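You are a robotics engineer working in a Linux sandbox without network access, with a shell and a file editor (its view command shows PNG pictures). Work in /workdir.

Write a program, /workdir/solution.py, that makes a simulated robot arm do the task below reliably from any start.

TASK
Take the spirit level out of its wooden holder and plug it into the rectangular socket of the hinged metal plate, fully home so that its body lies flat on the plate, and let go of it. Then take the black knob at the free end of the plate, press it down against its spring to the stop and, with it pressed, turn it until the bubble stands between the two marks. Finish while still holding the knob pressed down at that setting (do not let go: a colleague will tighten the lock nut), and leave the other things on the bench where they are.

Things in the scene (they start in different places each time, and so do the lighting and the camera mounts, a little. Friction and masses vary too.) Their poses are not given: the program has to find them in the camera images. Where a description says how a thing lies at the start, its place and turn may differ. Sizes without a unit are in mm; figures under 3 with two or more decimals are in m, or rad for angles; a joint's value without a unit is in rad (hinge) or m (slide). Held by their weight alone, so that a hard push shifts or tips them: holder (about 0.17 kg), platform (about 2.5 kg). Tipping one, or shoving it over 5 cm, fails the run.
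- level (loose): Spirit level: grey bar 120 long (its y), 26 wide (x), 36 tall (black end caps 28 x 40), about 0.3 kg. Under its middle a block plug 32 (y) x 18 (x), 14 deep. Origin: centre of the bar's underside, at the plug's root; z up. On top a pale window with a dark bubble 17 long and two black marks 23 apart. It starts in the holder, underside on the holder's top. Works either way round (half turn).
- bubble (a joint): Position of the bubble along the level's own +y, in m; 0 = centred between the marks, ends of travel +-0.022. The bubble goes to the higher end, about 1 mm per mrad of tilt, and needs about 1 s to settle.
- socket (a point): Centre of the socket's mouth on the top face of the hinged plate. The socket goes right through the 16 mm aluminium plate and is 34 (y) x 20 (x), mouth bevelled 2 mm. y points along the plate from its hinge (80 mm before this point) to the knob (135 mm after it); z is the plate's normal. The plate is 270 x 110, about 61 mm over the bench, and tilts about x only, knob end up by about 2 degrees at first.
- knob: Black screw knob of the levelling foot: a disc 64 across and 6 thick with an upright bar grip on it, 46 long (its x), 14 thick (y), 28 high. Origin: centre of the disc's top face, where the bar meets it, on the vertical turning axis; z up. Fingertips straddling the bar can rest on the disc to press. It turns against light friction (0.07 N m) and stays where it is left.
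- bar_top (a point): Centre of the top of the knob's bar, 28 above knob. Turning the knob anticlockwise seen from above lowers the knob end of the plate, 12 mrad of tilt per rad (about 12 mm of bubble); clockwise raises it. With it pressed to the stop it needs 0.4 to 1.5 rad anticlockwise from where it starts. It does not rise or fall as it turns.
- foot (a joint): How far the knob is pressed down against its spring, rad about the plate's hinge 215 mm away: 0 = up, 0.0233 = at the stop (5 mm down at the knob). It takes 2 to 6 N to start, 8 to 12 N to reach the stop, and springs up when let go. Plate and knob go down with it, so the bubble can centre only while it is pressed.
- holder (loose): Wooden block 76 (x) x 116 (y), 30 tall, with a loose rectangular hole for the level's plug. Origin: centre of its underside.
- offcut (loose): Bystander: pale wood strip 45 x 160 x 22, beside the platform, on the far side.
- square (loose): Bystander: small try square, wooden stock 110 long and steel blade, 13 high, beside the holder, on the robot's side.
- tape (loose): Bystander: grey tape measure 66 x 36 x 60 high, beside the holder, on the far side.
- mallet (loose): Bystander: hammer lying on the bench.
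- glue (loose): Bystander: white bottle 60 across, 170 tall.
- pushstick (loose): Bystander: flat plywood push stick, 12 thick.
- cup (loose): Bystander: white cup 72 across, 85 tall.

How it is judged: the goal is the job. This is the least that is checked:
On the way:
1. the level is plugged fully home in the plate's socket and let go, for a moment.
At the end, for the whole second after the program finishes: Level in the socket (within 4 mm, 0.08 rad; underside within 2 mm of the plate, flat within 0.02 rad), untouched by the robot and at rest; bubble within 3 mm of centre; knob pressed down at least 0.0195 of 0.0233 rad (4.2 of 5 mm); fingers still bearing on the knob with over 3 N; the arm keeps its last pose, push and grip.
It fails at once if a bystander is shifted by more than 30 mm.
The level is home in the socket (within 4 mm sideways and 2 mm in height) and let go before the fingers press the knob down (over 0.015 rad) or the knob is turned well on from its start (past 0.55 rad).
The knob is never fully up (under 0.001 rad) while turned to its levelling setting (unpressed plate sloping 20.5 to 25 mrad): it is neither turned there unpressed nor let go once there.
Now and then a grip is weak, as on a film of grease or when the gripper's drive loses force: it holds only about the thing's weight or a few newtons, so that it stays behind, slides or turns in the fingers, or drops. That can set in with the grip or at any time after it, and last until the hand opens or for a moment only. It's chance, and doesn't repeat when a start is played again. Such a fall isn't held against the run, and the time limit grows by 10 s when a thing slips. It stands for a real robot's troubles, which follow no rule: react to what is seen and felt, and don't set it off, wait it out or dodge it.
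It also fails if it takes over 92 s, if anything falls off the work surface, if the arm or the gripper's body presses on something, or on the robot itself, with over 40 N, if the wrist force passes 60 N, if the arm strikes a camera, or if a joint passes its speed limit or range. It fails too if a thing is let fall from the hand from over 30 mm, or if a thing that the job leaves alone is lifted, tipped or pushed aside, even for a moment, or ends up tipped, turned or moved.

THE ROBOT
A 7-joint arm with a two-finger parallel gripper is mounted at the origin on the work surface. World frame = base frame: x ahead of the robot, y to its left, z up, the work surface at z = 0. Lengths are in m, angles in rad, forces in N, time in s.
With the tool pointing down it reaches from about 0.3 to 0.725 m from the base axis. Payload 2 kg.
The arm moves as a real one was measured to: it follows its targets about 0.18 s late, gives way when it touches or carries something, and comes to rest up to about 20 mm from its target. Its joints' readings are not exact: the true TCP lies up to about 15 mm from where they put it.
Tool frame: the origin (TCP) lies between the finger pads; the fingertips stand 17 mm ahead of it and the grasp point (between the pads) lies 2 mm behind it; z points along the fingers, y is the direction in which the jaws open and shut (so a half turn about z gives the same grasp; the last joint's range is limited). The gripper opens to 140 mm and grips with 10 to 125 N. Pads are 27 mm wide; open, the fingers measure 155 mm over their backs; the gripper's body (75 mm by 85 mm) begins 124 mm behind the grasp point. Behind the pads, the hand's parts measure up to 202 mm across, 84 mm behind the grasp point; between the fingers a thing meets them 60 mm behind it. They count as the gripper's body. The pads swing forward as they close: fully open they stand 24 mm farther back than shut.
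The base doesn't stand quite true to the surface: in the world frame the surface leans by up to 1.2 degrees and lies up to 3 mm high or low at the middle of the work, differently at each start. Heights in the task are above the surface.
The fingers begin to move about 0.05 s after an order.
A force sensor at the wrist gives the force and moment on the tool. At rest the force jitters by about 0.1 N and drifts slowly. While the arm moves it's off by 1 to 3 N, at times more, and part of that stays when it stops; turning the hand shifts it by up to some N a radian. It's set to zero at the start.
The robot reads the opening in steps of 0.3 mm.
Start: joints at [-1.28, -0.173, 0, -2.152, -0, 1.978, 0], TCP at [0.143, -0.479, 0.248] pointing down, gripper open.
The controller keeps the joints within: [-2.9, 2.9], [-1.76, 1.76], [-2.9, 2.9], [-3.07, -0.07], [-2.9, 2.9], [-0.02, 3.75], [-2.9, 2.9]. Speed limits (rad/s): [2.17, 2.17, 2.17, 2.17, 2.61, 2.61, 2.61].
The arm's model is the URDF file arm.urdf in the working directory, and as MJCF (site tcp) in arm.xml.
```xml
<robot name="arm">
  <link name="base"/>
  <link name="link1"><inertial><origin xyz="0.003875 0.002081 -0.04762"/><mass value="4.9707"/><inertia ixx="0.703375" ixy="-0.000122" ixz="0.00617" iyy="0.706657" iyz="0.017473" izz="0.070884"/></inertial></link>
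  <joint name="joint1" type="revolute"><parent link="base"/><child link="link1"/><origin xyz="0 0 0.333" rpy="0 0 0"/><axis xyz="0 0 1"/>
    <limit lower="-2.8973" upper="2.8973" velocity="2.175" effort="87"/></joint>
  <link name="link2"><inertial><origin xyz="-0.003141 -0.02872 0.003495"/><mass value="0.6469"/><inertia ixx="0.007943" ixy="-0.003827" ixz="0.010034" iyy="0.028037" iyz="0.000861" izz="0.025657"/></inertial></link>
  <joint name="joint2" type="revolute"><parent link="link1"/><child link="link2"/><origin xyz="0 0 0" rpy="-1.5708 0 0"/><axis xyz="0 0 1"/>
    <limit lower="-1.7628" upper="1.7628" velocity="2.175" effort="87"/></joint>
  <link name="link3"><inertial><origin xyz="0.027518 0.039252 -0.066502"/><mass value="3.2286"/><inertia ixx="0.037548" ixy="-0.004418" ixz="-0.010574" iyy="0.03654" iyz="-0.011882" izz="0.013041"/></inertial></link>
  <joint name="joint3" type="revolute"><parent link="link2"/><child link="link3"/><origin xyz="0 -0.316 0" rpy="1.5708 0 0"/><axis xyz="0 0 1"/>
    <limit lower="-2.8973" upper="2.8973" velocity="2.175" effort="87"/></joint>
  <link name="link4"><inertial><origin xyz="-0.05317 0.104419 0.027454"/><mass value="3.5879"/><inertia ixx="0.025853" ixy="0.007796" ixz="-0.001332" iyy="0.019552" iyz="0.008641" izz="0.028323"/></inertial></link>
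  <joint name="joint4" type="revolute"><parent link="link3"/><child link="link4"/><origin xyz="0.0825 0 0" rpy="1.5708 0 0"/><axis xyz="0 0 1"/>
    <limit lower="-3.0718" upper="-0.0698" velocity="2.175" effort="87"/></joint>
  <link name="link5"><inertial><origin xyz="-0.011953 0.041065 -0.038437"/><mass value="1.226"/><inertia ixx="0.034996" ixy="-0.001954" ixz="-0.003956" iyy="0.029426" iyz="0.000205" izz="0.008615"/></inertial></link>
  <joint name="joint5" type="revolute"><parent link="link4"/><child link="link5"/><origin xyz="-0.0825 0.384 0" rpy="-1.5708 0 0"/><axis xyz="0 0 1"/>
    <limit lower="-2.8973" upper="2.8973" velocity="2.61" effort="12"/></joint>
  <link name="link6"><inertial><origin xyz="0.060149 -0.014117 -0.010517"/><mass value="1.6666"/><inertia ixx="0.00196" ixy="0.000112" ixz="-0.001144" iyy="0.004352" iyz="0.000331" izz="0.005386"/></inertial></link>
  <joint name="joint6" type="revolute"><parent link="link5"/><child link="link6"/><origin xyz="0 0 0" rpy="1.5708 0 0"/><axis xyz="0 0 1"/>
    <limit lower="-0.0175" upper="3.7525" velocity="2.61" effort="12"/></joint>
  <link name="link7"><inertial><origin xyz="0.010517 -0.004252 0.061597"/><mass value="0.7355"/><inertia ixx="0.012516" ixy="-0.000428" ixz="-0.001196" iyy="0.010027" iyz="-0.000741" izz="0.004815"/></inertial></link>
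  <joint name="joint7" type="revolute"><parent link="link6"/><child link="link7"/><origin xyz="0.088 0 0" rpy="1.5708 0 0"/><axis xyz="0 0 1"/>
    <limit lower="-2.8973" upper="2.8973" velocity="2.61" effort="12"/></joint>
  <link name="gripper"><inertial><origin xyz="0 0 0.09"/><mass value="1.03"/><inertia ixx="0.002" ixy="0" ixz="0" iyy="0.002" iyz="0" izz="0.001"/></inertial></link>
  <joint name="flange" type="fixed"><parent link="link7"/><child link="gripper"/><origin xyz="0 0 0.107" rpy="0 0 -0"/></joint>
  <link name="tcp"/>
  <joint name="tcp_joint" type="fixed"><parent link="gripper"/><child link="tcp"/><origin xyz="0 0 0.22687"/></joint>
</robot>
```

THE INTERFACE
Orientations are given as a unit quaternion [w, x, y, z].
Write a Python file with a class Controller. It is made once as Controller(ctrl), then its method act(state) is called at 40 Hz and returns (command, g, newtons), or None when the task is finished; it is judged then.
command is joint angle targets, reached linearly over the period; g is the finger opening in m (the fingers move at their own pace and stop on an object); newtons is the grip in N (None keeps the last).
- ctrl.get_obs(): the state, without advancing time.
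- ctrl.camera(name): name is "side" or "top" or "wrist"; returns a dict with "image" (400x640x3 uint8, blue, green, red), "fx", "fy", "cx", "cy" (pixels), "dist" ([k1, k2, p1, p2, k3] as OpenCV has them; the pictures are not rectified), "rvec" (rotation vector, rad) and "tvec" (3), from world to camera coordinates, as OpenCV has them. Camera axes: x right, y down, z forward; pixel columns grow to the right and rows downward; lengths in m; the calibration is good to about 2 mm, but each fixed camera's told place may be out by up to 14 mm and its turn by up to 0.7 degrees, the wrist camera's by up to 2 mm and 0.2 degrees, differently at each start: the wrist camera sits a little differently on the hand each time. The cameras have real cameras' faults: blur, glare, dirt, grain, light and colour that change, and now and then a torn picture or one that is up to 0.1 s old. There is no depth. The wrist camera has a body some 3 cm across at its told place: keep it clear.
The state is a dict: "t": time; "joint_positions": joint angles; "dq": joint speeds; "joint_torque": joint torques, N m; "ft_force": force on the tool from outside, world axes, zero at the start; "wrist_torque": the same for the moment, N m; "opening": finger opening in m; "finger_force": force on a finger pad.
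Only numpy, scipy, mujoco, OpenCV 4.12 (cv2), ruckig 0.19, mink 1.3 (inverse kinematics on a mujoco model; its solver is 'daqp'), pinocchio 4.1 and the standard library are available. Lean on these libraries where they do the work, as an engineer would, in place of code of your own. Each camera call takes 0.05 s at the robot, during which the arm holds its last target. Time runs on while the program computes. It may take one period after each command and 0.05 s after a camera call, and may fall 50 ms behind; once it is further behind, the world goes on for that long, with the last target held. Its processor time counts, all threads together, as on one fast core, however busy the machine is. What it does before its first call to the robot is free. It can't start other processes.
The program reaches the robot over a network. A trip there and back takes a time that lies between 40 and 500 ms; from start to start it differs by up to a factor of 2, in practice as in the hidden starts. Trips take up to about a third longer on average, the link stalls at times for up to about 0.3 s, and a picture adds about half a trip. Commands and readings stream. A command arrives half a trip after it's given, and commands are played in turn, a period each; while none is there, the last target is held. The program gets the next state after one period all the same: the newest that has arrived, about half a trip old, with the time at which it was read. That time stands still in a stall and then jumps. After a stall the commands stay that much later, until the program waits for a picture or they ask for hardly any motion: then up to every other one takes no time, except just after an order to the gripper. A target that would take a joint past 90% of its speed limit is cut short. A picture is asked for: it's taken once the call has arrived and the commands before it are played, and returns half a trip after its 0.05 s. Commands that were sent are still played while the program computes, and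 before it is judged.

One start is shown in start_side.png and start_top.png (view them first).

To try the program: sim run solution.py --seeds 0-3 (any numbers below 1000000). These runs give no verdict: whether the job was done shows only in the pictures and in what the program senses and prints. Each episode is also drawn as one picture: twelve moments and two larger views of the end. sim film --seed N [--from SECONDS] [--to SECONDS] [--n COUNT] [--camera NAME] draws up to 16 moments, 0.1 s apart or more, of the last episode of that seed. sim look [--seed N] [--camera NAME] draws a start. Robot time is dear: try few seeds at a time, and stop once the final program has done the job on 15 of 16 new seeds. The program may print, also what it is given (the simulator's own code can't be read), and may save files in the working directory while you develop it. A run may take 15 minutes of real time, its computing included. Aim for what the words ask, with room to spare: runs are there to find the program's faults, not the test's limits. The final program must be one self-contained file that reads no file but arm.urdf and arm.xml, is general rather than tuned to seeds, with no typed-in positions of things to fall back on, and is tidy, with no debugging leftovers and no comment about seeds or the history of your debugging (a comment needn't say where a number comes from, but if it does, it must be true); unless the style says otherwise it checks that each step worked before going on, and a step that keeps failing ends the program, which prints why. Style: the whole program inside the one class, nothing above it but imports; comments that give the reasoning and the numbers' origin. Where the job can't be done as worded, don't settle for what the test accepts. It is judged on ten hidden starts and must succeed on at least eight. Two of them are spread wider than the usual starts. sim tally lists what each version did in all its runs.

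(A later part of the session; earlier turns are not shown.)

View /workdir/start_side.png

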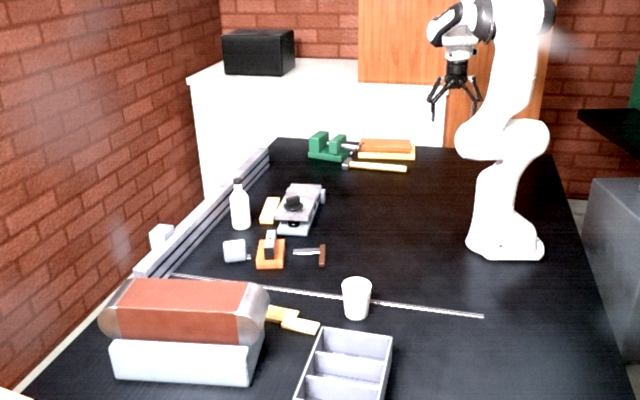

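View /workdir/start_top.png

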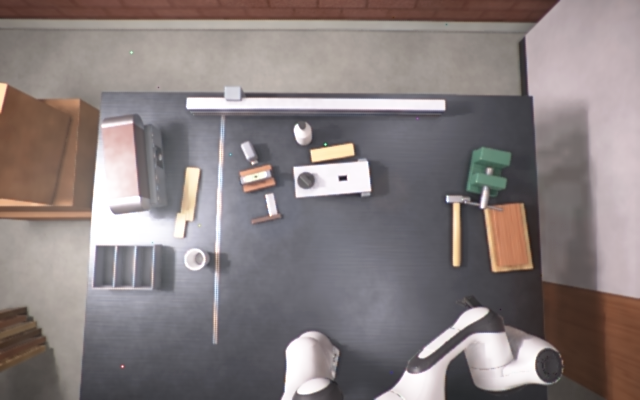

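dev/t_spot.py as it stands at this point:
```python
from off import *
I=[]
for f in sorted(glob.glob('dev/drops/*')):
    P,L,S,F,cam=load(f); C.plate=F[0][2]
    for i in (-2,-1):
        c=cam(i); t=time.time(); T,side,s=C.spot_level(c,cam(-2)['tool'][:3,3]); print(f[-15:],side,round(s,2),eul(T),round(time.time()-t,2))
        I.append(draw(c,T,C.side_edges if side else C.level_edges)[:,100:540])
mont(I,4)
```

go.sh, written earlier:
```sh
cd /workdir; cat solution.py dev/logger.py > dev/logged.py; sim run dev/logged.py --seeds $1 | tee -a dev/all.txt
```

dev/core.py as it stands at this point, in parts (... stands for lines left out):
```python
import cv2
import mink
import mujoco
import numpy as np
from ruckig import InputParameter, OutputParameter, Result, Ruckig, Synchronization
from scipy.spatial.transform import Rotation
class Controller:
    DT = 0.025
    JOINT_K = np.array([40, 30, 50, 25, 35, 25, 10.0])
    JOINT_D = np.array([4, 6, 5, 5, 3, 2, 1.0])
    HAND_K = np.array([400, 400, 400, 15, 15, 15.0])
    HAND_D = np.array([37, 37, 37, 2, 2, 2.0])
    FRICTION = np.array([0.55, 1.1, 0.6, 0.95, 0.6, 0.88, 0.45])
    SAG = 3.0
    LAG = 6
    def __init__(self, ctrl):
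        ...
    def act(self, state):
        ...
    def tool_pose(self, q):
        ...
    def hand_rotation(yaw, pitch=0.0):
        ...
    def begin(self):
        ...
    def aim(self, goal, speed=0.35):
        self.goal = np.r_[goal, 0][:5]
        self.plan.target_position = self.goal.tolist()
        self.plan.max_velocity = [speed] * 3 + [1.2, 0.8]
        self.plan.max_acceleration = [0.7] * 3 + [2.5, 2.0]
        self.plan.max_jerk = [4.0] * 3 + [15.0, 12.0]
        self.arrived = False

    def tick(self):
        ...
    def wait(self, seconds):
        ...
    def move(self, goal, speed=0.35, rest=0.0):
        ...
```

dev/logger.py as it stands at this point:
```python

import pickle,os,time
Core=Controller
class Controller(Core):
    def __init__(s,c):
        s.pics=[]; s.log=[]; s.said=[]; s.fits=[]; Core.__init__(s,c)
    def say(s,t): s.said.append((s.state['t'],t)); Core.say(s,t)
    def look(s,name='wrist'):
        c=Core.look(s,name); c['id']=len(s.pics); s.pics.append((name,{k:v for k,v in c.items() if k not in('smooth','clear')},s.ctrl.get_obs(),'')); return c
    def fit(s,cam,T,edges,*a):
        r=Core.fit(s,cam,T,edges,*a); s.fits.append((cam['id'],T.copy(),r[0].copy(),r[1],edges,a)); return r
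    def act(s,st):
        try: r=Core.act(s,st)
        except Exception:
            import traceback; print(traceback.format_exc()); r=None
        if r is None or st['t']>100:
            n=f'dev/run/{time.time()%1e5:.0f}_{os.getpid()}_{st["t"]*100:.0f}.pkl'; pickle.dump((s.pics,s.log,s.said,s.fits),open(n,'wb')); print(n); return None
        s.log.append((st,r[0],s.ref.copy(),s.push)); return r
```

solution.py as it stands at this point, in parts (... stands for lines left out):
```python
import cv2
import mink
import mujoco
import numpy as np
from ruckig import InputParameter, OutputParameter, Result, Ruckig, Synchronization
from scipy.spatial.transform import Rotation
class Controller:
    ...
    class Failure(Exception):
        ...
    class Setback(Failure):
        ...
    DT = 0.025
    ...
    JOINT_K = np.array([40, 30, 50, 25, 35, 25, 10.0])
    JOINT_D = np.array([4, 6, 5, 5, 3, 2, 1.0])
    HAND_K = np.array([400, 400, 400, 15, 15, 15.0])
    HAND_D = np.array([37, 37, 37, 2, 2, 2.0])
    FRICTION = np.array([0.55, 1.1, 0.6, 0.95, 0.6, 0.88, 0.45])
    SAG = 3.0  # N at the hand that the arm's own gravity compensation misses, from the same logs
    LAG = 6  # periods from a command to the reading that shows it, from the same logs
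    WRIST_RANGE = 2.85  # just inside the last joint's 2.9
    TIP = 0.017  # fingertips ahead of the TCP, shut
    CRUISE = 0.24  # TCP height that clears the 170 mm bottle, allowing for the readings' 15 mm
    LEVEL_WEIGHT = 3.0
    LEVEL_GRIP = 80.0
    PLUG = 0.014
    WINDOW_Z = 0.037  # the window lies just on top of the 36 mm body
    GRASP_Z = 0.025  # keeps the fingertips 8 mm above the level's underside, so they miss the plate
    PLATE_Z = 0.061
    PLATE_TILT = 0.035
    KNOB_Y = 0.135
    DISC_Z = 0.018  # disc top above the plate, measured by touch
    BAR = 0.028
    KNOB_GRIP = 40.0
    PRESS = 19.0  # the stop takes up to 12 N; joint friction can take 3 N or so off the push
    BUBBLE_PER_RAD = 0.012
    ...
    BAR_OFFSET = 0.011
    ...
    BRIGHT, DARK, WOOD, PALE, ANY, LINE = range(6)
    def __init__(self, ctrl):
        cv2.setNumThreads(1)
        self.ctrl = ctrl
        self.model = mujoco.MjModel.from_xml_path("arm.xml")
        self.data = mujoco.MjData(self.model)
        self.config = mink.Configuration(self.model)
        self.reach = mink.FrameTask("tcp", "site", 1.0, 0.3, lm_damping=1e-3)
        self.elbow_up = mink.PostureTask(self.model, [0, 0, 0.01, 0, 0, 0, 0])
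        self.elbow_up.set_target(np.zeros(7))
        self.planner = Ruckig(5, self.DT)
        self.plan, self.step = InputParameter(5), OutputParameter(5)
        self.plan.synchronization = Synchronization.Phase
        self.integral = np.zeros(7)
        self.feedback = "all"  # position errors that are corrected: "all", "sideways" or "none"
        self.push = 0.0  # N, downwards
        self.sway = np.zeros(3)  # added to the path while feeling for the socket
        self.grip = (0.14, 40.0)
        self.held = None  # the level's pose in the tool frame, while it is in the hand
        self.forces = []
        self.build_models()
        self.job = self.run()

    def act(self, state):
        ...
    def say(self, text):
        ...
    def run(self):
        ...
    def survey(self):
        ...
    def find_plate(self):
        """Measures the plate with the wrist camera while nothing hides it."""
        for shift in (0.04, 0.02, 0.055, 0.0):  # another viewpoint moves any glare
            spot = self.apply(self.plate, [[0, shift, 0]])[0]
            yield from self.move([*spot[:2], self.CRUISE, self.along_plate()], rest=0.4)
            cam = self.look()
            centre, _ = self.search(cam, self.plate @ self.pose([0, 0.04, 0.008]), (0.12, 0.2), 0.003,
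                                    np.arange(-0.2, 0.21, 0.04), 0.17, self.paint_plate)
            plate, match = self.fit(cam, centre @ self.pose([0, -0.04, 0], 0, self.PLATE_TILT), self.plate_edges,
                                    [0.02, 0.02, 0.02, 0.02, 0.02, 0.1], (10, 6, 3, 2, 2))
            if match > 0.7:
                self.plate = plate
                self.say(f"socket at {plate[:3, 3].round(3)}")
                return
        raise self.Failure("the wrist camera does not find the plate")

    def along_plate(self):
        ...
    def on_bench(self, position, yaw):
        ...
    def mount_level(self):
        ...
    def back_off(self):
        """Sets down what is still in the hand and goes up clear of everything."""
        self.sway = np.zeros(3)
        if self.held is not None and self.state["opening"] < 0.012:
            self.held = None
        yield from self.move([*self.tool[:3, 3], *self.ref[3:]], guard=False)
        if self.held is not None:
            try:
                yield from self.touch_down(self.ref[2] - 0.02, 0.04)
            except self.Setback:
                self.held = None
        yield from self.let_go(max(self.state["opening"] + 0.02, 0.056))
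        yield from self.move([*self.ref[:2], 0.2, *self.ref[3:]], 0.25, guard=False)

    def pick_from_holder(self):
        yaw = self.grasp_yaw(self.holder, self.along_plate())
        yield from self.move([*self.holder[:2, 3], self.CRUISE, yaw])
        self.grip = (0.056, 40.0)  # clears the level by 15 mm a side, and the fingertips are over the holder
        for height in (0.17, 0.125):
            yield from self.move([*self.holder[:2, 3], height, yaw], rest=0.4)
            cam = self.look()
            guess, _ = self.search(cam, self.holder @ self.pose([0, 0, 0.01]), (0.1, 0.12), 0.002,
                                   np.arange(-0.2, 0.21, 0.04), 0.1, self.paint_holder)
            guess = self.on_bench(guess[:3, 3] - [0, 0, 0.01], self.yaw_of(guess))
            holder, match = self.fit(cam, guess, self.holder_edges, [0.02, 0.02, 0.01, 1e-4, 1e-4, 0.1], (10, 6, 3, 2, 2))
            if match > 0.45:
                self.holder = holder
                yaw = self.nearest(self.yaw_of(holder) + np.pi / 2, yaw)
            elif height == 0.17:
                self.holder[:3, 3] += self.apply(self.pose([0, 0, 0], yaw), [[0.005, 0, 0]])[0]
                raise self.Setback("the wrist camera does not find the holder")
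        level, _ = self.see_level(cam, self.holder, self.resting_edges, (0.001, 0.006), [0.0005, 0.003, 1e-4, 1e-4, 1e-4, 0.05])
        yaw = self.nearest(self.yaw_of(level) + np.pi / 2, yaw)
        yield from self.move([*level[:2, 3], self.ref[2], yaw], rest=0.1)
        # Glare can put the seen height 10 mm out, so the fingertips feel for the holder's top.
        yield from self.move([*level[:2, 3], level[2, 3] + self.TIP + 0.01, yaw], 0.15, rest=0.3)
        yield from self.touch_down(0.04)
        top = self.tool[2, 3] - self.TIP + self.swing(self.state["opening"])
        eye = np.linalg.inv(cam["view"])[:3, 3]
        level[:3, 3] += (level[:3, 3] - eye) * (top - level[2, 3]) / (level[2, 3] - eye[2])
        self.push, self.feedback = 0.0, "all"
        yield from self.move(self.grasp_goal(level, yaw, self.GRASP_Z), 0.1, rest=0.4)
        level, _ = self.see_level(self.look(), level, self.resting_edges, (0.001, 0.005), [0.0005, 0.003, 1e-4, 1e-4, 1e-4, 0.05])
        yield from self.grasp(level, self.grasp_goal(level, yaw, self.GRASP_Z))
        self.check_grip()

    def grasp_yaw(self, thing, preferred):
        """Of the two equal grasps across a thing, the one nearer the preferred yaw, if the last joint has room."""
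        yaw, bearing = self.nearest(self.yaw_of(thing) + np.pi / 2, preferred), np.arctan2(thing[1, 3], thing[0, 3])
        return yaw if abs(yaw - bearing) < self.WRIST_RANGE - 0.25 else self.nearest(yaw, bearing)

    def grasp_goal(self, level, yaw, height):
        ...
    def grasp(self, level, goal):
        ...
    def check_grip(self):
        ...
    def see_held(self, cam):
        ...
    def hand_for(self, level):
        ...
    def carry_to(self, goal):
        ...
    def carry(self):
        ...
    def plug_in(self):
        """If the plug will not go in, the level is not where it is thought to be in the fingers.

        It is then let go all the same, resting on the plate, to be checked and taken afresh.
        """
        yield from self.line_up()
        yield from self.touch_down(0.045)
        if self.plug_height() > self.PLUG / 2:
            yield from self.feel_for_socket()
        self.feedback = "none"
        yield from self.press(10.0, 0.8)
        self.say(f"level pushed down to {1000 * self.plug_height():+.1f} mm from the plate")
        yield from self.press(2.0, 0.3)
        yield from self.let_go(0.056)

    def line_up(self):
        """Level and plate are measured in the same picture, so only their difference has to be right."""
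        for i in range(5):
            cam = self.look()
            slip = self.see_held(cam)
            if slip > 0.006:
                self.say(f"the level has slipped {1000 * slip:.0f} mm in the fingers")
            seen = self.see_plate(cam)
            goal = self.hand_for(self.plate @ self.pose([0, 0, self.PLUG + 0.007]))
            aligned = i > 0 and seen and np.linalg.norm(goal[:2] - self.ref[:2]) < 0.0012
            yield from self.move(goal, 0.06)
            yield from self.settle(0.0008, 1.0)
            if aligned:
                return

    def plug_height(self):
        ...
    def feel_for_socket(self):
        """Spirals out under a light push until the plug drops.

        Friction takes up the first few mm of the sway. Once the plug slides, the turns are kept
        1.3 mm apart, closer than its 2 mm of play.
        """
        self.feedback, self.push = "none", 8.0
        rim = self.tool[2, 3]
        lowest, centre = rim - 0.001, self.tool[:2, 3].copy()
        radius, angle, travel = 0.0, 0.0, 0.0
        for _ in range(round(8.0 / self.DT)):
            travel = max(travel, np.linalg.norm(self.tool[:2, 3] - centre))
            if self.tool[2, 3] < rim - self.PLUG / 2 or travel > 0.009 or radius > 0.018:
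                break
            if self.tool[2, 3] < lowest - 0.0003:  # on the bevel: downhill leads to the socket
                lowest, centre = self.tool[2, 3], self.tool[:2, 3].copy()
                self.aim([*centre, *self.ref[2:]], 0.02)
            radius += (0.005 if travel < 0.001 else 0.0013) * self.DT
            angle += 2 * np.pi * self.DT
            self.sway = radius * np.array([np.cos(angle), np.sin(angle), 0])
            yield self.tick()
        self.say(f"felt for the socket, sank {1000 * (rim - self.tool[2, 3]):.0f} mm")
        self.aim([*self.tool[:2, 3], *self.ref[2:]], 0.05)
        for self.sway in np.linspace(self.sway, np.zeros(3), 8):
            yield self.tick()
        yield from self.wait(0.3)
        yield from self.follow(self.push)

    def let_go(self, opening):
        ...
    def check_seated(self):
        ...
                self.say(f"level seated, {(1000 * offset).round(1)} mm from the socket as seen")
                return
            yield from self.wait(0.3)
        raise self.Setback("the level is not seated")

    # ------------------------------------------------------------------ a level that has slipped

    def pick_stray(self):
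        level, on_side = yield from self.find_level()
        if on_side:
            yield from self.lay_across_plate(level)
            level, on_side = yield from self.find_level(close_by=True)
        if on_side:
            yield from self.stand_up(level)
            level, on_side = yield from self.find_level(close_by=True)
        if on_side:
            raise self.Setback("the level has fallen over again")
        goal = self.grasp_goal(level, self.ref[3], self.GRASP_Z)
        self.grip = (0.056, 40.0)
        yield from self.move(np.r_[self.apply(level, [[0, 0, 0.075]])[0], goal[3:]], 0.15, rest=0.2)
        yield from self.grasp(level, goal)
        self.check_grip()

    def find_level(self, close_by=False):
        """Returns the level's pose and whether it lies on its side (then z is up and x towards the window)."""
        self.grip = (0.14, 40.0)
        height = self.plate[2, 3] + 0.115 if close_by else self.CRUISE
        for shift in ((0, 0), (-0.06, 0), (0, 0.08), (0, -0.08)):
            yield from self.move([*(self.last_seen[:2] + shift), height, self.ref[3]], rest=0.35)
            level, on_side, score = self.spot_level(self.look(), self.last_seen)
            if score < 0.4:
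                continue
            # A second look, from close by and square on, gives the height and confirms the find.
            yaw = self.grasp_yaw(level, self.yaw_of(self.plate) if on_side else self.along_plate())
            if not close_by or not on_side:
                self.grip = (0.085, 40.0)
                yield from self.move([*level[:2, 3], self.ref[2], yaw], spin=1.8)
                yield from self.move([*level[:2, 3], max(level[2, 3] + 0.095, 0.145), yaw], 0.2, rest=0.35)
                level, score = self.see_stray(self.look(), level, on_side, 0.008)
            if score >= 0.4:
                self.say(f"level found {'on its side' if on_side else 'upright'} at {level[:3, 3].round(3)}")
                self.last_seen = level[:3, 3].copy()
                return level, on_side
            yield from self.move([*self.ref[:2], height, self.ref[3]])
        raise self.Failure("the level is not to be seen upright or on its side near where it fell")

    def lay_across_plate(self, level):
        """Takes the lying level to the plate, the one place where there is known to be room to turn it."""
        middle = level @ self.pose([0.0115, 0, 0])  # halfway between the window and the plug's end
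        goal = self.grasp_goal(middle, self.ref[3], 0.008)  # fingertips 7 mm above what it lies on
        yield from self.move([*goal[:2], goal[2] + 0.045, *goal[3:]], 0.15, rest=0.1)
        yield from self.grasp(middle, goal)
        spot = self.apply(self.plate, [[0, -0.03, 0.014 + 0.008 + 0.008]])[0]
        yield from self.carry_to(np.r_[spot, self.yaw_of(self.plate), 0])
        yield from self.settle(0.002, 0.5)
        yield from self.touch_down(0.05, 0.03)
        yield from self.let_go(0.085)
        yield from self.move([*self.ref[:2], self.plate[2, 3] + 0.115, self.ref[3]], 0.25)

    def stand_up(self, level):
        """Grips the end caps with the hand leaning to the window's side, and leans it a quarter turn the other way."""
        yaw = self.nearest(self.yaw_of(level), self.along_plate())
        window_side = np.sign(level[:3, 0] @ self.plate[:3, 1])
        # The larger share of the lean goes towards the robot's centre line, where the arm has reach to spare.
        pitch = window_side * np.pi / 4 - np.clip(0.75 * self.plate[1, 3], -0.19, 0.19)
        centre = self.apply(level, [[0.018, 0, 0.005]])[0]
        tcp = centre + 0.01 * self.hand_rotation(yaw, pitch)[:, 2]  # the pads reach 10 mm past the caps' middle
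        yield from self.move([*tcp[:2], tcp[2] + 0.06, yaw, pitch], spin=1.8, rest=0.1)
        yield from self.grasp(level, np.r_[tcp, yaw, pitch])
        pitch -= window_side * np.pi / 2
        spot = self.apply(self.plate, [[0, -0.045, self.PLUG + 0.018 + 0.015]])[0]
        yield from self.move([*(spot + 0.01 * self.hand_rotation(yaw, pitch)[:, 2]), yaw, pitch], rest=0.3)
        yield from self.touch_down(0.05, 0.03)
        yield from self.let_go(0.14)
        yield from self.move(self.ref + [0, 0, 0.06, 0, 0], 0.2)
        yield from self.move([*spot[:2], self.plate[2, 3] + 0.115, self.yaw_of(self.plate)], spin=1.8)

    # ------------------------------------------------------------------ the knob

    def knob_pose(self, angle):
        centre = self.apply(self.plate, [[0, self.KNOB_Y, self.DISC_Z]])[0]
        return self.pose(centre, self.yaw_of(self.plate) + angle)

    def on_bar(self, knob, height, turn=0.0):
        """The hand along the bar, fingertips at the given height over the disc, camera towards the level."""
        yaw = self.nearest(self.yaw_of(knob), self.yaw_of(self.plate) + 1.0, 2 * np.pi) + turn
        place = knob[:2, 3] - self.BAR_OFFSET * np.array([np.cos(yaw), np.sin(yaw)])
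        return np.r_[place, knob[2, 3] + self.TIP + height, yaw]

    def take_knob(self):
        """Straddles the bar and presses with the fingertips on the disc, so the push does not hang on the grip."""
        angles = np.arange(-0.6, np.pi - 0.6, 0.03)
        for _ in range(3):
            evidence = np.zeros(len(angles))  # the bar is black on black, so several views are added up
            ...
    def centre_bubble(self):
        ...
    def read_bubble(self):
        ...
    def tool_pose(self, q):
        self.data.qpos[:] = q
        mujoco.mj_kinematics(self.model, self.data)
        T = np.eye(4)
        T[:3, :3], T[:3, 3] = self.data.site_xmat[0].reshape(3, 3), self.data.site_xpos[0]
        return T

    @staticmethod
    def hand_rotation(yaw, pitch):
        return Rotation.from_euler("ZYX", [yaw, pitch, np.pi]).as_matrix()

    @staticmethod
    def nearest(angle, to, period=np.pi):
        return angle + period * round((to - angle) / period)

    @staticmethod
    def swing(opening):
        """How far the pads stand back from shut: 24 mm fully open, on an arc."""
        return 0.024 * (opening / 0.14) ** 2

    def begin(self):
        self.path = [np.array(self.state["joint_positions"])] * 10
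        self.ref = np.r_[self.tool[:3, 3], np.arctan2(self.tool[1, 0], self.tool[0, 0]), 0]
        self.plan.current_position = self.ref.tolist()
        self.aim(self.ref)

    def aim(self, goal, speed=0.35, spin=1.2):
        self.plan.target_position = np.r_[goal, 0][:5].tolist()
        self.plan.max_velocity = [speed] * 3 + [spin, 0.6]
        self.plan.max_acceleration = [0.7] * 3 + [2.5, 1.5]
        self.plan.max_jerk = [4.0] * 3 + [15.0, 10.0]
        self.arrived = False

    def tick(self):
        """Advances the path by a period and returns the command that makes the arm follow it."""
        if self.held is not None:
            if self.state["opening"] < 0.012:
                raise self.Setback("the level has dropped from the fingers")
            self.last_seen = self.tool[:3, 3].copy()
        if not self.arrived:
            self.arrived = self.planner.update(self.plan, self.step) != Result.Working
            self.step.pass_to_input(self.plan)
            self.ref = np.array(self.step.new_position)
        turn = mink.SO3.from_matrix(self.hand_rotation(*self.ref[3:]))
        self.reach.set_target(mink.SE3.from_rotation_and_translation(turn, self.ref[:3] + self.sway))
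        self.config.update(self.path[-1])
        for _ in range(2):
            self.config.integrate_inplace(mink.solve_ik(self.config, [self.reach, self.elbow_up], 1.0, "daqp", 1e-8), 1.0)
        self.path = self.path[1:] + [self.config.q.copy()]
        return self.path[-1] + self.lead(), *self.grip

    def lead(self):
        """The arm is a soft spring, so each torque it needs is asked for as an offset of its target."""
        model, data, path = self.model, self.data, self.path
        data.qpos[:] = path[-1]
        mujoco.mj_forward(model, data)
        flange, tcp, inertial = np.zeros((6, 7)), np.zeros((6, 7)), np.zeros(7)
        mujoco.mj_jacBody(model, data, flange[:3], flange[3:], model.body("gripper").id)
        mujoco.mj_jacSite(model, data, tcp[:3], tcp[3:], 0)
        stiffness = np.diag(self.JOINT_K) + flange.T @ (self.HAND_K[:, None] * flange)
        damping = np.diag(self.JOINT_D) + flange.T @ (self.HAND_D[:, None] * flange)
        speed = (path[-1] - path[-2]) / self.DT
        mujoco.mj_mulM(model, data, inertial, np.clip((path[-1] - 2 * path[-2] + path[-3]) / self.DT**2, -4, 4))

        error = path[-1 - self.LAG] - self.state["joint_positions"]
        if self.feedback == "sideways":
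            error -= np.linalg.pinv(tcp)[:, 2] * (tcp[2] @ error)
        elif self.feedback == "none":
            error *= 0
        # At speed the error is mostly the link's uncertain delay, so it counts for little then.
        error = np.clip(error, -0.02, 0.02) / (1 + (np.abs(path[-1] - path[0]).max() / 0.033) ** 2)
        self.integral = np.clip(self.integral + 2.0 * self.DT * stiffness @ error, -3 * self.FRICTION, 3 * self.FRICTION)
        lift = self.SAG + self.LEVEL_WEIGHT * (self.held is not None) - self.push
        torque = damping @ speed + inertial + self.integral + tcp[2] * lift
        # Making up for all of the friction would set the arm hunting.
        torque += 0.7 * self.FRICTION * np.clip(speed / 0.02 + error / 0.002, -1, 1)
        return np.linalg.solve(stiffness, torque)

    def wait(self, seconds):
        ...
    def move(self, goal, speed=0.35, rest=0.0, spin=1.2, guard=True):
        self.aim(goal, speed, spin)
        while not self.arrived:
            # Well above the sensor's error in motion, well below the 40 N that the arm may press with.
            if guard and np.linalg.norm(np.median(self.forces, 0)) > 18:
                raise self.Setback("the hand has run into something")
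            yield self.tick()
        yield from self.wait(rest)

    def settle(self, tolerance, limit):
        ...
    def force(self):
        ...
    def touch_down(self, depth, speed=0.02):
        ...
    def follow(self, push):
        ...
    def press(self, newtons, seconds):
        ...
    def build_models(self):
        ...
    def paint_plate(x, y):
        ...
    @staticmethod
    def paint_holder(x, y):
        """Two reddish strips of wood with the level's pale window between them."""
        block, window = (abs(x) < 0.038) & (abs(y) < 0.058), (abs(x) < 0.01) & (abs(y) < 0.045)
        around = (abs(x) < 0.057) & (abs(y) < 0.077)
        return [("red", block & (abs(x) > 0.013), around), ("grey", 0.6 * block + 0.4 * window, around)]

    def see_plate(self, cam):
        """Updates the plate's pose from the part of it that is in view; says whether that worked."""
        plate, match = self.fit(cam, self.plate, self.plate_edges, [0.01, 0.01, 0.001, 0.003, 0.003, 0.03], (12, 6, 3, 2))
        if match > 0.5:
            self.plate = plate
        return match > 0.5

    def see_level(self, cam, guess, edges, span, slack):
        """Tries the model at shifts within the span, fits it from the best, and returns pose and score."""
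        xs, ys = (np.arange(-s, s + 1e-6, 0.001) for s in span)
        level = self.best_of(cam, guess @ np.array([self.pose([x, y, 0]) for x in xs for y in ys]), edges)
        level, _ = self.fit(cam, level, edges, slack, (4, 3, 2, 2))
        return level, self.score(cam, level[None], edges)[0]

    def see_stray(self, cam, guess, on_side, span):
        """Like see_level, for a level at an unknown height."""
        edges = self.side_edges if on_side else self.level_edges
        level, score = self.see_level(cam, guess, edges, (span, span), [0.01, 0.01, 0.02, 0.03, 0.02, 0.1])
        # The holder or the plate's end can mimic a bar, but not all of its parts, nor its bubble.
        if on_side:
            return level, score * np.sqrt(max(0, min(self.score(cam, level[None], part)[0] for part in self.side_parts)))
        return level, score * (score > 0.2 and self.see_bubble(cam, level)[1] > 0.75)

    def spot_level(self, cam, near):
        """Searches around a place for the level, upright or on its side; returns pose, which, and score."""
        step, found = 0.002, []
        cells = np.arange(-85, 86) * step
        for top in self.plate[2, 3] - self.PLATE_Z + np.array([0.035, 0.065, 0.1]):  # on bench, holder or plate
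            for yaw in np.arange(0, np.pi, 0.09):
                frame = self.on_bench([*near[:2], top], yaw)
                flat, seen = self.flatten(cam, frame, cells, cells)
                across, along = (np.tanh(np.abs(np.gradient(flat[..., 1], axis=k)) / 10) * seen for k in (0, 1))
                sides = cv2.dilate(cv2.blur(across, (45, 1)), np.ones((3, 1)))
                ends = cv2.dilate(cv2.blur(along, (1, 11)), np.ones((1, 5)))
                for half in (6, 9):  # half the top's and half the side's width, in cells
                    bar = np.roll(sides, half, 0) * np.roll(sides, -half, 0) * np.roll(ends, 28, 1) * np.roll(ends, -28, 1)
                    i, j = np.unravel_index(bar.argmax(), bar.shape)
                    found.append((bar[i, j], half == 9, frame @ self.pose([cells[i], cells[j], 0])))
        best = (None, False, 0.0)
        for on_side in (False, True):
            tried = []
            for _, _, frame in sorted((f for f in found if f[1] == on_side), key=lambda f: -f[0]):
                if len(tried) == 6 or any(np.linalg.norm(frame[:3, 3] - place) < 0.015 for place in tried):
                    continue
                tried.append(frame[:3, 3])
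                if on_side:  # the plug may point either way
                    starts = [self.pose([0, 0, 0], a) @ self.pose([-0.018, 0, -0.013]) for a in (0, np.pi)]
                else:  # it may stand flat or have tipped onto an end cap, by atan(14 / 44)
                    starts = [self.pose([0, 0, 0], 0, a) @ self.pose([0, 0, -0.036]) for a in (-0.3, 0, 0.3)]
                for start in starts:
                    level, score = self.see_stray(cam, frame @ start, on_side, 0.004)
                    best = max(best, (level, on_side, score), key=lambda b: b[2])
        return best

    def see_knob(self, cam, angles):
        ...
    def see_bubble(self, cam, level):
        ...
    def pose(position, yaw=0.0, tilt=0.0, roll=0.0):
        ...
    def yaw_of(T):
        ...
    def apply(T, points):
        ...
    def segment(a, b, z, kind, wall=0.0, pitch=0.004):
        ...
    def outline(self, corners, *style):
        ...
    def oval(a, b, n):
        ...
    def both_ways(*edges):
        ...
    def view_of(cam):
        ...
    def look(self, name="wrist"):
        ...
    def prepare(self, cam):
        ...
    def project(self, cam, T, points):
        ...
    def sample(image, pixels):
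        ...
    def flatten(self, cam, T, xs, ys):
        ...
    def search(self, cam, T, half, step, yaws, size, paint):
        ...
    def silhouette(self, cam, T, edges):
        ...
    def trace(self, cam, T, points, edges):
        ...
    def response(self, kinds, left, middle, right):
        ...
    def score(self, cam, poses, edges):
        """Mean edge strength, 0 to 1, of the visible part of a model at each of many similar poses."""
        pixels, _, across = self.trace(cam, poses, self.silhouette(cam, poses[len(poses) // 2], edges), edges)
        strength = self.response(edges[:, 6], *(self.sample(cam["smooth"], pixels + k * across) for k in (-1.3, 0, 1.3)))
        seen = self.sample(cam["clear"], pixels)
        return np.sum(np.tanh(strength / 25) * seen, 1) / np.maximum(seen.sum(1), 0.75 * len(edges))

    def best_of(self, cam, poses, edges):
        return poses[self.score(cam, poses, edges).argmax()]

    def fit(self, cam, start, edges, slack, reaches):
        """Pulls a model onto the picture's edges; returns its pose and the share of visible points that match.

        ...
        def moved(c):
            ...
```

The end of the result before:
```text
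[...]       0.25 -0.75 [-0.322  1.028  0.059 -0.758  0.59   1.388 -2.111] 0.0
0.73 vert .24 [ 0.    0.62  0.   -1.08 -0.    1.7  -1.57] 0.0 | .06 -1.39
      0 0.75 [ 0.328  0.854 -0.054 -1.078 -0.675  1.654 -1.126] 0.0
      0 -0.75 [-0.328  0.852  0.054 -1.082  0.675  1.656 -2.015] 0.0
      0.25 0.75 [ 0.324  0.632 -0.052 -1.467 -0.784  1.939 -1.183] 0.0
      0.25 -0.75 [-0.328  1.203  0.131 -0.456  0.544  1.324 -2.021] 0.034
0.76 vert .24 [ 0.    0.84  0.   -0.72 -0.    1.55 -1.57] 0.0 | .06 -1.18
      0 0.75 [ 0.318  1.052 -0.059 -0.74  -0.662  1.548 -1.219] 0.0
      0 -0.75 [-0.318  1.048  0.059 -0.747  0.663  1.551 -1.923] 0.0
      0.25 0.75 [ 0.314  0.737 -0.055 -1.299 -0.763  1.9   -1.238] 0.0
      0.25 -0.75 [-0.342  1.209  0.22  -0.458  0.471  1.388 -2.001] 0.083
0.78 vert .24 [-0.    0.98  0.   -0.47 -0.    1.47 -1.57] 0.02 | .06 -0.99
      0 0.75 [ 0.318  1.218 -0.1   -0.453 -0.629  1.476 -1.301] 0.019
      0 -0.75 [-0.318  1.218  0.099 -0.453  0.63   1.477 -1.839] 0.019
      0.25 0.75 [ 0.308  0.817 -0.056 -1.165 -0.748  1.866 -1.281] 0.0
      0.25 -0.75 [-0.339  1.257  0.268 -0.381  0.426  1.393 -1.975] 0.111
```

```bash
cd /workdir; python3 - <<'E'
import re
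s=open('solution.py').read()
def rep(a,b,n=1):
    global s
    assert s.count(a)==n,(s.count(a),a); s=s.replace(a,b)
def block(a,b,new):
    global s
    i=s.index(a); j=s.index(b,i) if b else len(s); s=s[:i]+new+s[j:]
# ---- multi-view fit
block("    def best_of(",None,'''    def best_of(self, cams, poses, edges):
        return poses[sum(self.score(cam, poses, edges) for cam in cams).argmax()]

    def find_edges(self, cam, T, edges, reach):
        """Looks across each model point, up to reach pixels, for the best edge of its kind."""
        points = self.silhouette(cam, T, edges)
        pixels, along, across = self.trace(cam, T, points, edges)
        offsets = np.arange(-reach - 1.5, reach + 1.6, 0.5)
        line = pixels[:, None] + offsets[:, None] * across[:, None]
        profile = sum(self.sample(cam["smooth"], line + k * along[:, None]) for k in (-1.5, 0, 1.5)) / 3
        seen = self.sample(cam["clear"], pixels[:, None] + np.array([[-2], [0], [2]]) * across[:, None]).all(1)
        strength = self.response(edges[:, 6:7], profile[:, :-4], profile[:, 2:-2], profile[:, 4:])
        offsets = offsets[2:-2]
        peak = 1 + np.argmax((strength * (1 - 0.4 * (offsets / reach) ** 2))[:, 1:-1], 1)
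        a, b, c = (strength[np.arange(len(peak)), peak + k] for k in (-1, 0, 1))
        shift = offsets[peak] + 0.25 * np.clip((a - c) / np.minimum(a - 2 * b + c, -1e-3), -2, 2)  # parabola's top
        trust = seen * np.clip((b - 3) / 15, 0, 1)  # about 3 grey levels of an edge may be grain
        return points, pixels + shift[:, None] * across, across, trust, seen

    def fit(self, cams, start, edges, slack, reaches):
        """Pulls a model onto the pictures' edges; returns its pose and the share of visible points that match.

        Slack is how far each of x, y, z and the turns about them may be expected to be from the start;
        reaches are the search distances of the rounds, in pixels. A seventh unknown is the amount by
        which over-exposure fattens bright shapes, which would otherwise make them seem nearer.
        """
        change, slack = np.zeros(7), np.r_[slack, 0.7]
        swell = np.tile(np.isin(edges[:, 6], (self.BRIGHT, self.WOOD)) * 1.0 - (edges[:, 6] == self.DARK), len(cams))

        def moved(c):
            M = np.eye(4)
            M[:3, :3], M[:3, 3] = cv2.Rodrigues(c[3:6])[0], c[:3]
            return start @ M

        for reach in reaches:
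            points, *found = zip(*(self.find_edges(cam, moved(change), edges, reach) for cam in cams))
            target, across, trust, seen = map(np.concatenate, found)
            for _ in range(3):
                poses = np.array([moved(change + 1e-5 * e) for e in np.eye(7, k=-1)])  # as it is, then nudged six ways
                pixels = np.concatenate([self.project(cam, poses, p) for cam, p in zip(cams, points)], 1)
                miss = np.sum((target - pixels[0]) * across, 1) - swell * change[6]
                J = np.c_[np.sum((pixels[1:] - pixels[0]) * across, -1).T / 1e-5, swell]
                weight = trust / (1 + (miss / (0.3 * reach)) ** 2) ** 2
                change += np.linalg.solve(J.T @ (weight[:, None] * J) + np.diag(slack**-2), J.T @ (weight * miss) - change / slack**2)
        return moved(change), np.sum((trust > 0.2) & (np.abs(miss) < 1.2)) / max(seen.sum(), len(seen) / 3)
''')
block("    def see_plate(","    def spot_level(",'''    def see_plate(self, cam):
        """Updates the plate's place from the part of it in view, which tells its height too poorly; says if that worked."""
        plate, match = self.fit([cam], self.plate, self.plate_edges, [0.01, 0.01, 2e-4, 0.001, 0.001, 0.03], (18, 9, 4, 2))
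        if match > 0.5:
            self.plate = plate
        return match > 0.5

    def see_level(self, cams, guess, edges, span, slack):
        """Tries the model at shifts within the span, fits it from the best, and returns pose and score."""
        xs, ys = (np.arange(-s, s + 1e-6, 0.001) for s in span)
        level = self.best_of(cams, guess @ np.array([self.pose([x, y, 0]) for x in xs for y in ys]), edges)
        level, _ = self.fit(cams, level, edges, slack, (4, 3, 2, 2))
        return level, np.mean([self.score(cam, level[None], edges) for cam in cams])

    def see_stray(self, cams, guess, on_side):
        """Like see_level, for a level at an unknown height and tilt."""
        edges = self.side_edges if on_side else self.level_edges
        level, score = self.see_level(cams, guess, edges, (0.004, 0.004), [0.01, 0.01, 0.02, 0.03 * len(cams) ** 2, 0.02, 0.1])
        # The holder or the plate's end can mimic a bar, but not all of its parts, nor its bubble.
        if on_side:
            weakest = min(max(self.score(cam, level[None], part)[0] for cam in cams) for part in self.side_parts)
            return level, score * np.sqrt(max(0, weakest))
        return level, score * (score > 0.35 and any(self.see_bubble(cam, level)[1] > 0.75 for cam in cams))

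''')
rep("self.see_stray(cam, frame @ start, on_side, 0.004)","self.see_stray([cam], frame @ start, on_side)")
s=re.sub(r"self\.(fit|see_level|best_of)\(cam, ",r"self.\1([cam], ",s); rep("self.see_level(self.look(), ","self.see_level([self.look()], ")
rep("len(tried) == 6","len(tried) == 8")
# ---- stray handling
block("    def pick_stray(","    # ------------------------------------------------------------------ the knob",'''    def pick_stray(self):
        level, on_side = yield from self.find_level()
        if on_side:
            level = yield from self.lay_on_plate(level)
            level = yield from self.stand_up(level)
        goal = self.grasp_goal(level, self.grasp_yaw(level, self.along_plate()), self.GRASP_Z)
        self.grip = (0.056, 40.0)
        yield from self.move([*goal[:2], self.ref[2], goal[3]], spin=1.6)
        yield from self.move(np.r_[self.apply(level, [[0, 0, 0.07]])[0], goal[3:]], 0.2, rest=0.2)
        yield from self.grasp(level, goal)
        self.check_grip()

    def find_level(self):
        """Returns the level's pose and whether it lies on its side (then z is up and x towards the window)."""
        self.grip = (0.14, 40.0)
        for shift in ((0, 0), (-0.06, 0), (0, 0.08), (0, -0.08)):
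            yield from self.move(self.lookout(self.last_seen[:2] + shift, self.ref[3]), rest=0.35)
            level, on_side, score = self.spot_level(self.look(), self.last_seen)
            if score < 0.35:
                continue
            # One picture confuses height and tilt; two from either side, 110 mm apart, tell them.
            yaw = self.grasp_yaw(level, self.bearing(self.plate) if on_side else self.along_plate())
            cams = []
            for side in (-0.055, 0.055):
                spot = self.apply(self.pose(level[:3, 3], yaw), [[0.05, side, 0]])[0]
                yield from self.move(self.lookout(spot, yaw, 0.21), spin=1.6, rest=0.3)
                cams.append(self.look())
            flat = self.on_bench(level[:3, 3], self.yaw_of(level))
            guesses = [flat @ self.pose([0, 0, z], 0, tilt) for z in (-0.016, -0.008, 0, 0.008, 0.016) for tilt in (-0.24, 0, 0.24)]
            level, score = max((self.see_stray(cams, guess, on_side) for guess in guesses), key=lambda found: found[1])
            if score > 0.4:
                self.say(f"level found {'on its side' if on_side else 'upright'} at {level[:3, 3].round(3)}")
                self.last_seen = level[:3, 3].copy()
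                return level, on_side
        raise self.Failure("the level is not to be seen upright or flat on its side near where it fell")

    def lay_on_plate(self, level):
        """Takes the lying level to the plate, the one place where there is known to be room to turn it.

        It is laid pointing at the arm's base, so that the hand can lean across it without reaching further out.
        """
        middle = level @ self.pose([0.0115, 0, 0])  # halfway between the window and the plug's end
        goal = self.grasp_goal(middle, self.ref[3], 0.01)  # fingertips 7 mm above what it lies on
        self.grip = (0.08, 40.0)
        yield from self.move([*goal[:2], self.ref[2], goal[3]])
        yield from self.move([*goal[:2], goal[2] + 0.04, *goal[3:]], 0.2, rest=0.1)
        yield from self.grasp(middle, goal)
        spot = self.plate @ self.pose([0, -0.035, 0.025])
        yield from self.carry_to(np.r_[spot[:3, 3], self.bearing(spot), 0])
        yield from self.touch_down(0.04, 0.03)
        # The pads have centred it and laid it square.
        window_side = np.sign(self.held[1, 0])
        centre = (self.tool @ [self.held[0, 3], 0, 0.01, 1])[:3]
        yield from self.let_go(0.08)
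        yield from self.move(self.ref + [0, 0, 0.045, 0, 0], 0.2)
        return self.pose(centre, self.ref[3] - window_side * np.pi / 2) @ self.pose([-0.0115, 0, 0])

    def stand_up(self, level):
        """Grips the end caps with the hand leaning to the window's side, and leans it a quarter turn the other way."""
        yaw = self.nearest(self.yaw_of(level), self.along_plate())
        pitch = np.pi / 4 * np.sign(np.cos(yaw - self.yaw_of(level)))
        centre = self.apply(level, [[0.018, 0, 0.005]])[0]
        tcp = centre + 0.01 * self.hand_rotation(yaw, pitch)[:, 2]  # the pads reach 10 mm past the caps' middle
        self.grip = (0.14, 40.0)
        yield from self.move([*tcp[:2], tcp[2] + 0.06, yaw, pitch], spin=1.4, rest=0.3)
        yield from self.grasp(level, np.r_[tcp, yaw, pitch])
        # The plug is stood clear of the socket, after which the caps' middle is 14 + 18 mm over the plate.
        spot = self.apply(self.plate, [[0, -0.047, self.PLUG]])[0]
        yield from self.move([*(spot + [0, 0, 0.018 + 0.015] + 0.01 * self.hand_rotation(yaw, -pitch)[:, 2]), yaw, -pitch], rest=0.4)
        yield from self.touch_down(0.05, 0.03)
        yield from self.let_go(0.14)
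        yield from self.move(self.ref + [0, 0, 0.06, 0, 0], 0.2)
        self.last_seen = spot
        yield from self.move([*spot[:2], spot[2] + 0.09, self.nearest(yaw + np.pi / 2, self.bearing(level))], spin=1.4, rest=0.4)
        guess = self.plate @ self.pose([0, -0.047, self.PLUG], yaw - self.yaw_of(self.plate))
        level, score = self.see_level([self.look()], guess, self.level_edges, (0.015, 0.015), [0.005, 0.005, 0.001, 0.003, 0.003, 0.1])
        if score < 0.5:
            raise self.Setback("the level has not stayed standing")
        self.say("level stood up on the plate")
        return level

''')
# ---- reach
rep('''    def begin(self):''','''    @staticmethod
    def bearing(thing):
        return np.arctan2(thing[1, 3], thing[0, 3])

    def lookout(self, place, yaw, height=CRUISE):
        """A hand goal over a place, or as near to it as the arm's 0.725 m allow."""
        return np.r_[place[:2] * min(1, 0.725 / np.linalg.norm(place[:2])), height, yaw]

    def solve(self, goal, rounds, rate=1.0):
        """Joint angles for a hand goal, going on from the path's newest."""
        turn = mink.SO3.from_matrix(self.hand_rotation(*goal[3:]))
        self.reach.set_target(mink.SE3.from_rotation_and_translation(turn, goal[:3]))
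        self.config.update(self.path[-1])
        for _ in range(rounds):
            self.config.integrate_inplace(mink.solve_ik(self.config, [self.reach, self.elbow_up], 1.0, "daqp", 1e-6), rate)
        return self.config.q.copy()

    def begin(self):''')
block("        turn = mink.SO3.from_matrix(self.hand_rotation(*self.ref[3:]))","        return self.path[-1] + self.lead()","        self.path = self.path[1:] + [self.solve(self.ref + np.r_[self.sway, 0, 0], 2)]\n")
rep('''        self.aim(goal, speed, spin)
        while not self.arrived:
            # Well''','''        goal = np.r_[goal, 0][:5]
        # The elbow is straight at -0.47 rad; near that the joints would have to race to follow the path.
        wrist = goal[:3] - 0.334 * self.hand_rotation(*goal[3:])[:, 2]
        if guard and np.hypot(np.linalg.norm(wrist[:2]) - 0.088, wrist[2] - 0.333) > 0.712:
            raise self.Failure("the hand would have to go out of the arm's reach")
        self.aim(goal, speed, spin)
        while not self.arrived:
            # Well''')
rep("# The elbow is straight at -0.47 rad; near that the joints would have to race to follow the path.","# By arm.xml the wrist is 334 mm behind the TCP and 88 mm off the forearm's end, which can be at most\n        # 719 mm from the shoulder. Near that the joints would have to race to follow the path.")
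block("    def solve(","    def begin(",'')
block("        self.path = self.path[1:] + [self.solve","        return self.path[-1] + self.lead()",'''        turn = mink.SO3.from_matrix(self.hand_rotation(*self.ref[3:]))
        self.reach.set_target(mink.SE3.from_rotation_and_translation(turn, self.ref[:3] + self.sway))
        self.config.update(self.path[-1])
        for _ in range(2):
            self.config.integrate_inplace(mink.solve_ik(self.config, [self.reach, self.elbow_up], 1.0, "daqp", 1e-8), 1.0)
        self.path = self.path[1:] + [self.config.q.copy()]
''')
rep("self.plan.target_position = np.r_[goal, 0][:5].tolist()","self.plan.target_position = list(goal)")
rep("self.move([*spot[:2], self.CRUISE, self.along_plate()], rest=0.4)","self.move(self.lookout(spot, self.along_plate()), rest=0.4)")
rep("self.move([*self.holder[:2, 3], self.CRUISE, yaw])","self.move(self.lookout(self.holder[:3, 3], yaw))")
rep("self.move([*self.holder[:2, 3], height, yaw], rest=0.4)","self.move(self.lookout(self.holder[:3, 3], yaw, height), rest=0.4)")
rep('''        yaw, bearing = self.nearest(self.yaw_of(thing) + np.pi / 2, preferred), np.arctan2(thing[1, 3], thing[0, 3])
''','''        yaw, bearing = self.nearest(self.yaw_of(thing) + np.pi / 2, preferred), self.bearing(thing)
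''')
rep('''                self.holder[:3, 3] += self.apply(self.pose([0, 0, 0], yaw), [[0.005, 0, 0]])[0]
''','')
# ---- insertion
rep("self.sway = np.zeros(3)  # added","self.shiver = 0  # periods for which the joints have been dithered; 0 is off\n        self.sway = np.zeros(3)  # added")
rep('''        return np.linalg.solve(stiffness, torque)''','''        if self.shiver:  # a 10 Hz torque within the friction band keeps the joints from sticking
            torque += 0.7 * self.FRICTION * [1, 1, 0, 1, 1, -1, 1] * (1, 1, -1, -1)[self.shiver % 4]
            self.shiver += 1
        return np.linalg.solve(stiffness, torque)''')
rep('''        yield from self.line_up()
        yield from self.touch_down(0.045)
''','''        self.shiver = 1
        yield from self.line_up()
        yield from self.touch_down(0.045, 0.012)
''')
rep('''        yield from self.press(2.0, 0.3)
''','''        self.shiver = 0
        yield from self.press(2.0, 0.3)
''')
rep('''        self.sway = np.zeros(3)
        if self.held''','''        self.sway, self.shiver = np.zeros(3), 0
        if self.held''')
rep("goal = self.hand_for(self.plate @ self.pose([0, 0, self.PLUG + 0.007]))","goal = self.hand_for(self.plate @ self.pose([*self.SOCKET_SEEN, self.PLUG + 0.007]))")
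rep("    PLATE_Z = 0.061\n","    SOCKET_SEEN = (-0.0004, 0.0009)  # mean place of a plugged-in level in the hand, as the wrist camera measured it\n    PLATE_Z = 0.061\n")
rep("radius > 0.018","radius > 0.013")
rep('''        1.3 mm apart, closer than its 2 mm of play.
''','''        1.3 mm apart, closer than its 2 mm of play. The sway's limit is worth about 4 N: the
        platform was seen to slide at 5 N.
''')
rep("np.linspace(self.sway, np.zeros(3), 8)","np.linspace(self.sway, np.zeros(3), 5)")
open('solution.py','w').write(s)
E
sed -i "s/def fit(s,cam,T,edges,\*a):/def fit(s,cams,T,edges,*a):/; s/r=Core.fit(s,cam,T,edges,\*a); s.fits.append((cam\['id'\],T.copy(),r\[0\].copy(),r\[1\],edges,a)); return r/r=Core.fit(s,cams,T,edges,*a); s.fits+=[(cam['id'],T.copy(),r[0].copy(),r[1],edges,a) for cam in cams]; return r/; s/st\['t'\]>100/st['t']>91/" dev/logger.py
python3 dev/t_spot.py | cut -c1-90; bash dev/go.sh 36,9,40,44,45,46
```

```text
_16471_2092.pkl True 0.93 [ 0.5891  0.157   0.0291  0.8076 -0.0309  0.0046] 0.51
_16471_2092.pkl True 0.93 [ 0.5886  0.1583  0.0295  0.8078 -0.029   0.0042] 0.63
_16464_2174.pkl False 0.91 [ 0.6477 -0.0328  0.0192  2.8491 -0.0091 -0.0003] 0.73
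_16464_2174.pkl False 0.95 [ 0.6479 -0.0337  0.0272  2.854   0.0078  0.0062] 0.67
_16466_2179.pkl True 0.35 [ 0.5104  0.2437  0.0916 -0.0465 -0.0197 -0.021 ] 0.88
_16466_2179.pkl True 0.29 [ 0.4535  0.2361  0.0956  0.0634 -0.015  -0.0189] 0.68
_16468_2181.pkl True 0.19 [ 0.4741 -0.132   0.0588  1.4387  0.0055  0.0092] 0.54
_16468_2181.pkl True 0.17 [ 0.475  -0.1314  0.0601  1.4392  0.005   0.0088] 0.65
_18003_2193.pkl False 0.93 [ 0.4754 -0.1291  0.0157  0.2076  0.0097 -0.0049] 0.7
_18003_2193.pkl False 0.92 [ 0.4754 -0.1284  0.0171  0.2109  0.0121 -0.0004] 0.7
_18059_2103.pkl True 0.53 [0.4631 0.1226 0.0864 3.0302 0.0088 0.0015] 0.58
_18059_2103.pkl True 0.85 [0.4627 0.1226 0.0926 3.0247 0.0193 0.0036] 0.48
_18056_2182.pkl True 0.99 [ 0.4529 -0.0371  0.026  -2.3054  0.0234  0.0124] 0.55
_18056_2182.pkl True 1.0 [ 0.4515 -0.0363  0.0269 -2.2961  0.01    0.0138] 0.41
_18374_2208.pkl True 0.45 [ 0.5602 -0.147   0.0905  0.1019 -0.0325 -0.0017] 0.59
_18374_2208.pkl True 0.24 [ 0.5588 -0.1461  0.0907  0.1005 -0.0317 -0.0071] 0.51
seed 36: ran (51.06 s, 3.27 s of it while the program computed)
  peaks (forces smoothed over 0.04 s; joint_speed as a share of its limit): {'wrist_N': 20.26, 'joint_speed': 0.58}
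  printed:
      4.5 s  socket at [0.483 0.13  0.071]
     15.1 s  the level slips in the fingers; trying again
     21.5 s  level found upright at [ 0.557 -0.134  0.037]
     27.5 s  level in hand
     34.5 s  level pushed down to +2.9 mm from the plate
     37.9 s  level seated, [-1.  -0.9  1.7] mm from the socket as seen
     44.8 s  knob pressed with 18 N, a further 4.4 mm after the touch
     46.3 s  bubble at +10.1 mm, knob turned 0.00 rad, pressed with 19 N
     49.5 s  bubble at -0.6 mm, knob turned 0.84 rad, pressed with 20 N
     49.5 s  done, holding the knob down
    dev/run/23953_17203_4953.pkl
seed 9: ran (41.34 s, 1.54 s of it while the program computed)
  peaks (forces smoothed over 0.04 s; joint_speed as a share of its limit): {'wrist_N': 21.08, 'joint_speed': 0.56}
  printed:
      4.7 s  socket at [ 0.603 -0.171  0.074]
     14.9 s  level in hand
     24.0 s  level pushed down to -0.8 mm from the plate
     27.3 s  level seated, [-0.6  0.5  2. ] mm from the socket as seen
     34.9 s  knob pressed with 18 N, a further 5.1 mm after the touch
     36.4 s  bubble at +11.8 mm, knob turned 0.00 rad, pressed with 19 N
     39.8 s  bubble at -0.5 mm, knob turned 0.98 rad, pressed with 21 N
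     39.8 s  done, holding the knob down
    dev/run/23926_17206_3983.pkl
seed 40: ran (44.04 s, 1.53 s of it while the program computed)
  peaks (forces smoothed over 0.04 s; joint_speed as a share of its limit): {'wrist_N': 24.43, 'joint_speed': 0.56}
  printed:
      4.4 s  socket at [ 0.591 -0.274  0.073]
     14.6 s  level in hand
     24.4 s  level pushed down to +3.8 mm from the plate
     27.7 s  level seated, [-1.3  1.2  2.5] mm from the socket as seen
     35.1 s  knob pressed with 18 N, a further 4.9 mm after the touch
     36.6 s  bubble at +13.4 mm, knob turned 0.00 rad, pressed with 19 N
     40.3 s  bubble at -1.0 mm, knob turned 1.12 rad, pressed with 22 N
     42.5 s  bubble at -0.3 mm, knob turned 1.03 rad, pressed with 24 N
     42.5 s  done, holding the knob down
    dev/run/23933_17208_4249.pkl
seed 44: ran (43.5 s, 1.51 s of it while the program computed)
  peaks (forces smoothed over 0.04 s; joint_speed as a share of its limit): {'wrist_N': 20.31, 'joint_speed': 0.65}
  printed:
      4.8 s  socket at [0.46  0.185 0.069]
     15.4 s  level in hand
     24.4 s  felt for the socket, sank 7 mm
     25.9 s  level pushed down to -2.8 mm from the plate
     29.2 s  level seated, [-1.   0.5  0.6] mm from the socket as seen
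     36.7 s  knob pressed with 17 N, a further 4.8 mm after the touch
     38.2 s  bubble at +14.8 mm, knob turned 0.00 rad, pressed with 18 N
     42.0 s  bubble at -0.0 mm, knob turned 1.23 rad, pressed with 20 N
     42.0 s  done, holding the knob down
    dev/run/23930_17207_4199.pkl
seed 45: ran (40.04 s, 1.54 s of it while the program computed)
  peaks (forces smoothed over 0.04 s; joint_speed as a share of its limit): {'wrist_N': 20.61, 'joint_speed': 0.56}
  printed:
      4.8 s  socket at [0.604 0.215 0.074]
     15.1 s  level in hand
     23.3 s  level pushed down to +1.2 mm from the plate
     26.7 s  level seated, [-1.5 -0.9  1.3] mm from the socket as seen
     33.8 s  knob pressed with 19 N, a further 4.3 mm after the touch
     35.3 s  bubble at +9.9 mm, knob turned 0.00 rad, pressed with 19 N
     38.5 s  bubble at -0.4 mm, knob turned 0.82 rad, pressed with 21 N
     38.5 s  done, holding the knob down
    dev/run/23985_20130_3853.pkl
seed 46: ran (47.09 s, 1.53 s of it while the program computed)
  peaks (forces smoothed over 0.04 s; joint_speed as a share of its limit): {'wrist_N': 19.55, 'joint_speed': 0.71}
  printed:
      4.7 s  socket at [0.524 0.136 0.072]
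     15.0 s  the grip is weak; gripping again
     17.0 s  level in hand
     20.0 s  the level has slipped 7 mm in the fingers
     28.3 s  felt for the socket, sank 8 mm
     29.8 s  level pushed down to +3.1 mm from the plate
     33.1 s  level seated, [-1.9  0.7 -0. ] mm from the socket as seen
     40.6 s  knob pressed with 18 N, a further 4.9 mm after the touch
     42.1 s  bubble at +10.5 mm, knob turned 0.00 rad, pressed with 18 N
     45.4 s  bubble at -0.2 mm, knob turned 0.87 rad, pressed with 19 N
     45.4 s  done, holding the knob down
    dev/run/23995_20333_4537.pkl
seed 9 drawn, picture: /workdir/pics/film_42_9.png
seed 36 drawn, picture: /workdir/pics/film_42_36.png
seed 40 drawn, picture: /workdir/pics/film_42_40.png
seed 44 drawn, picture: /workdir/pics/film_42_44.png
seed 45 drawn, picture: /workdir/pics/film_42_45.png
seed 46 drawn, picture: /workdir/pics/film_42_46.png
6 run
```

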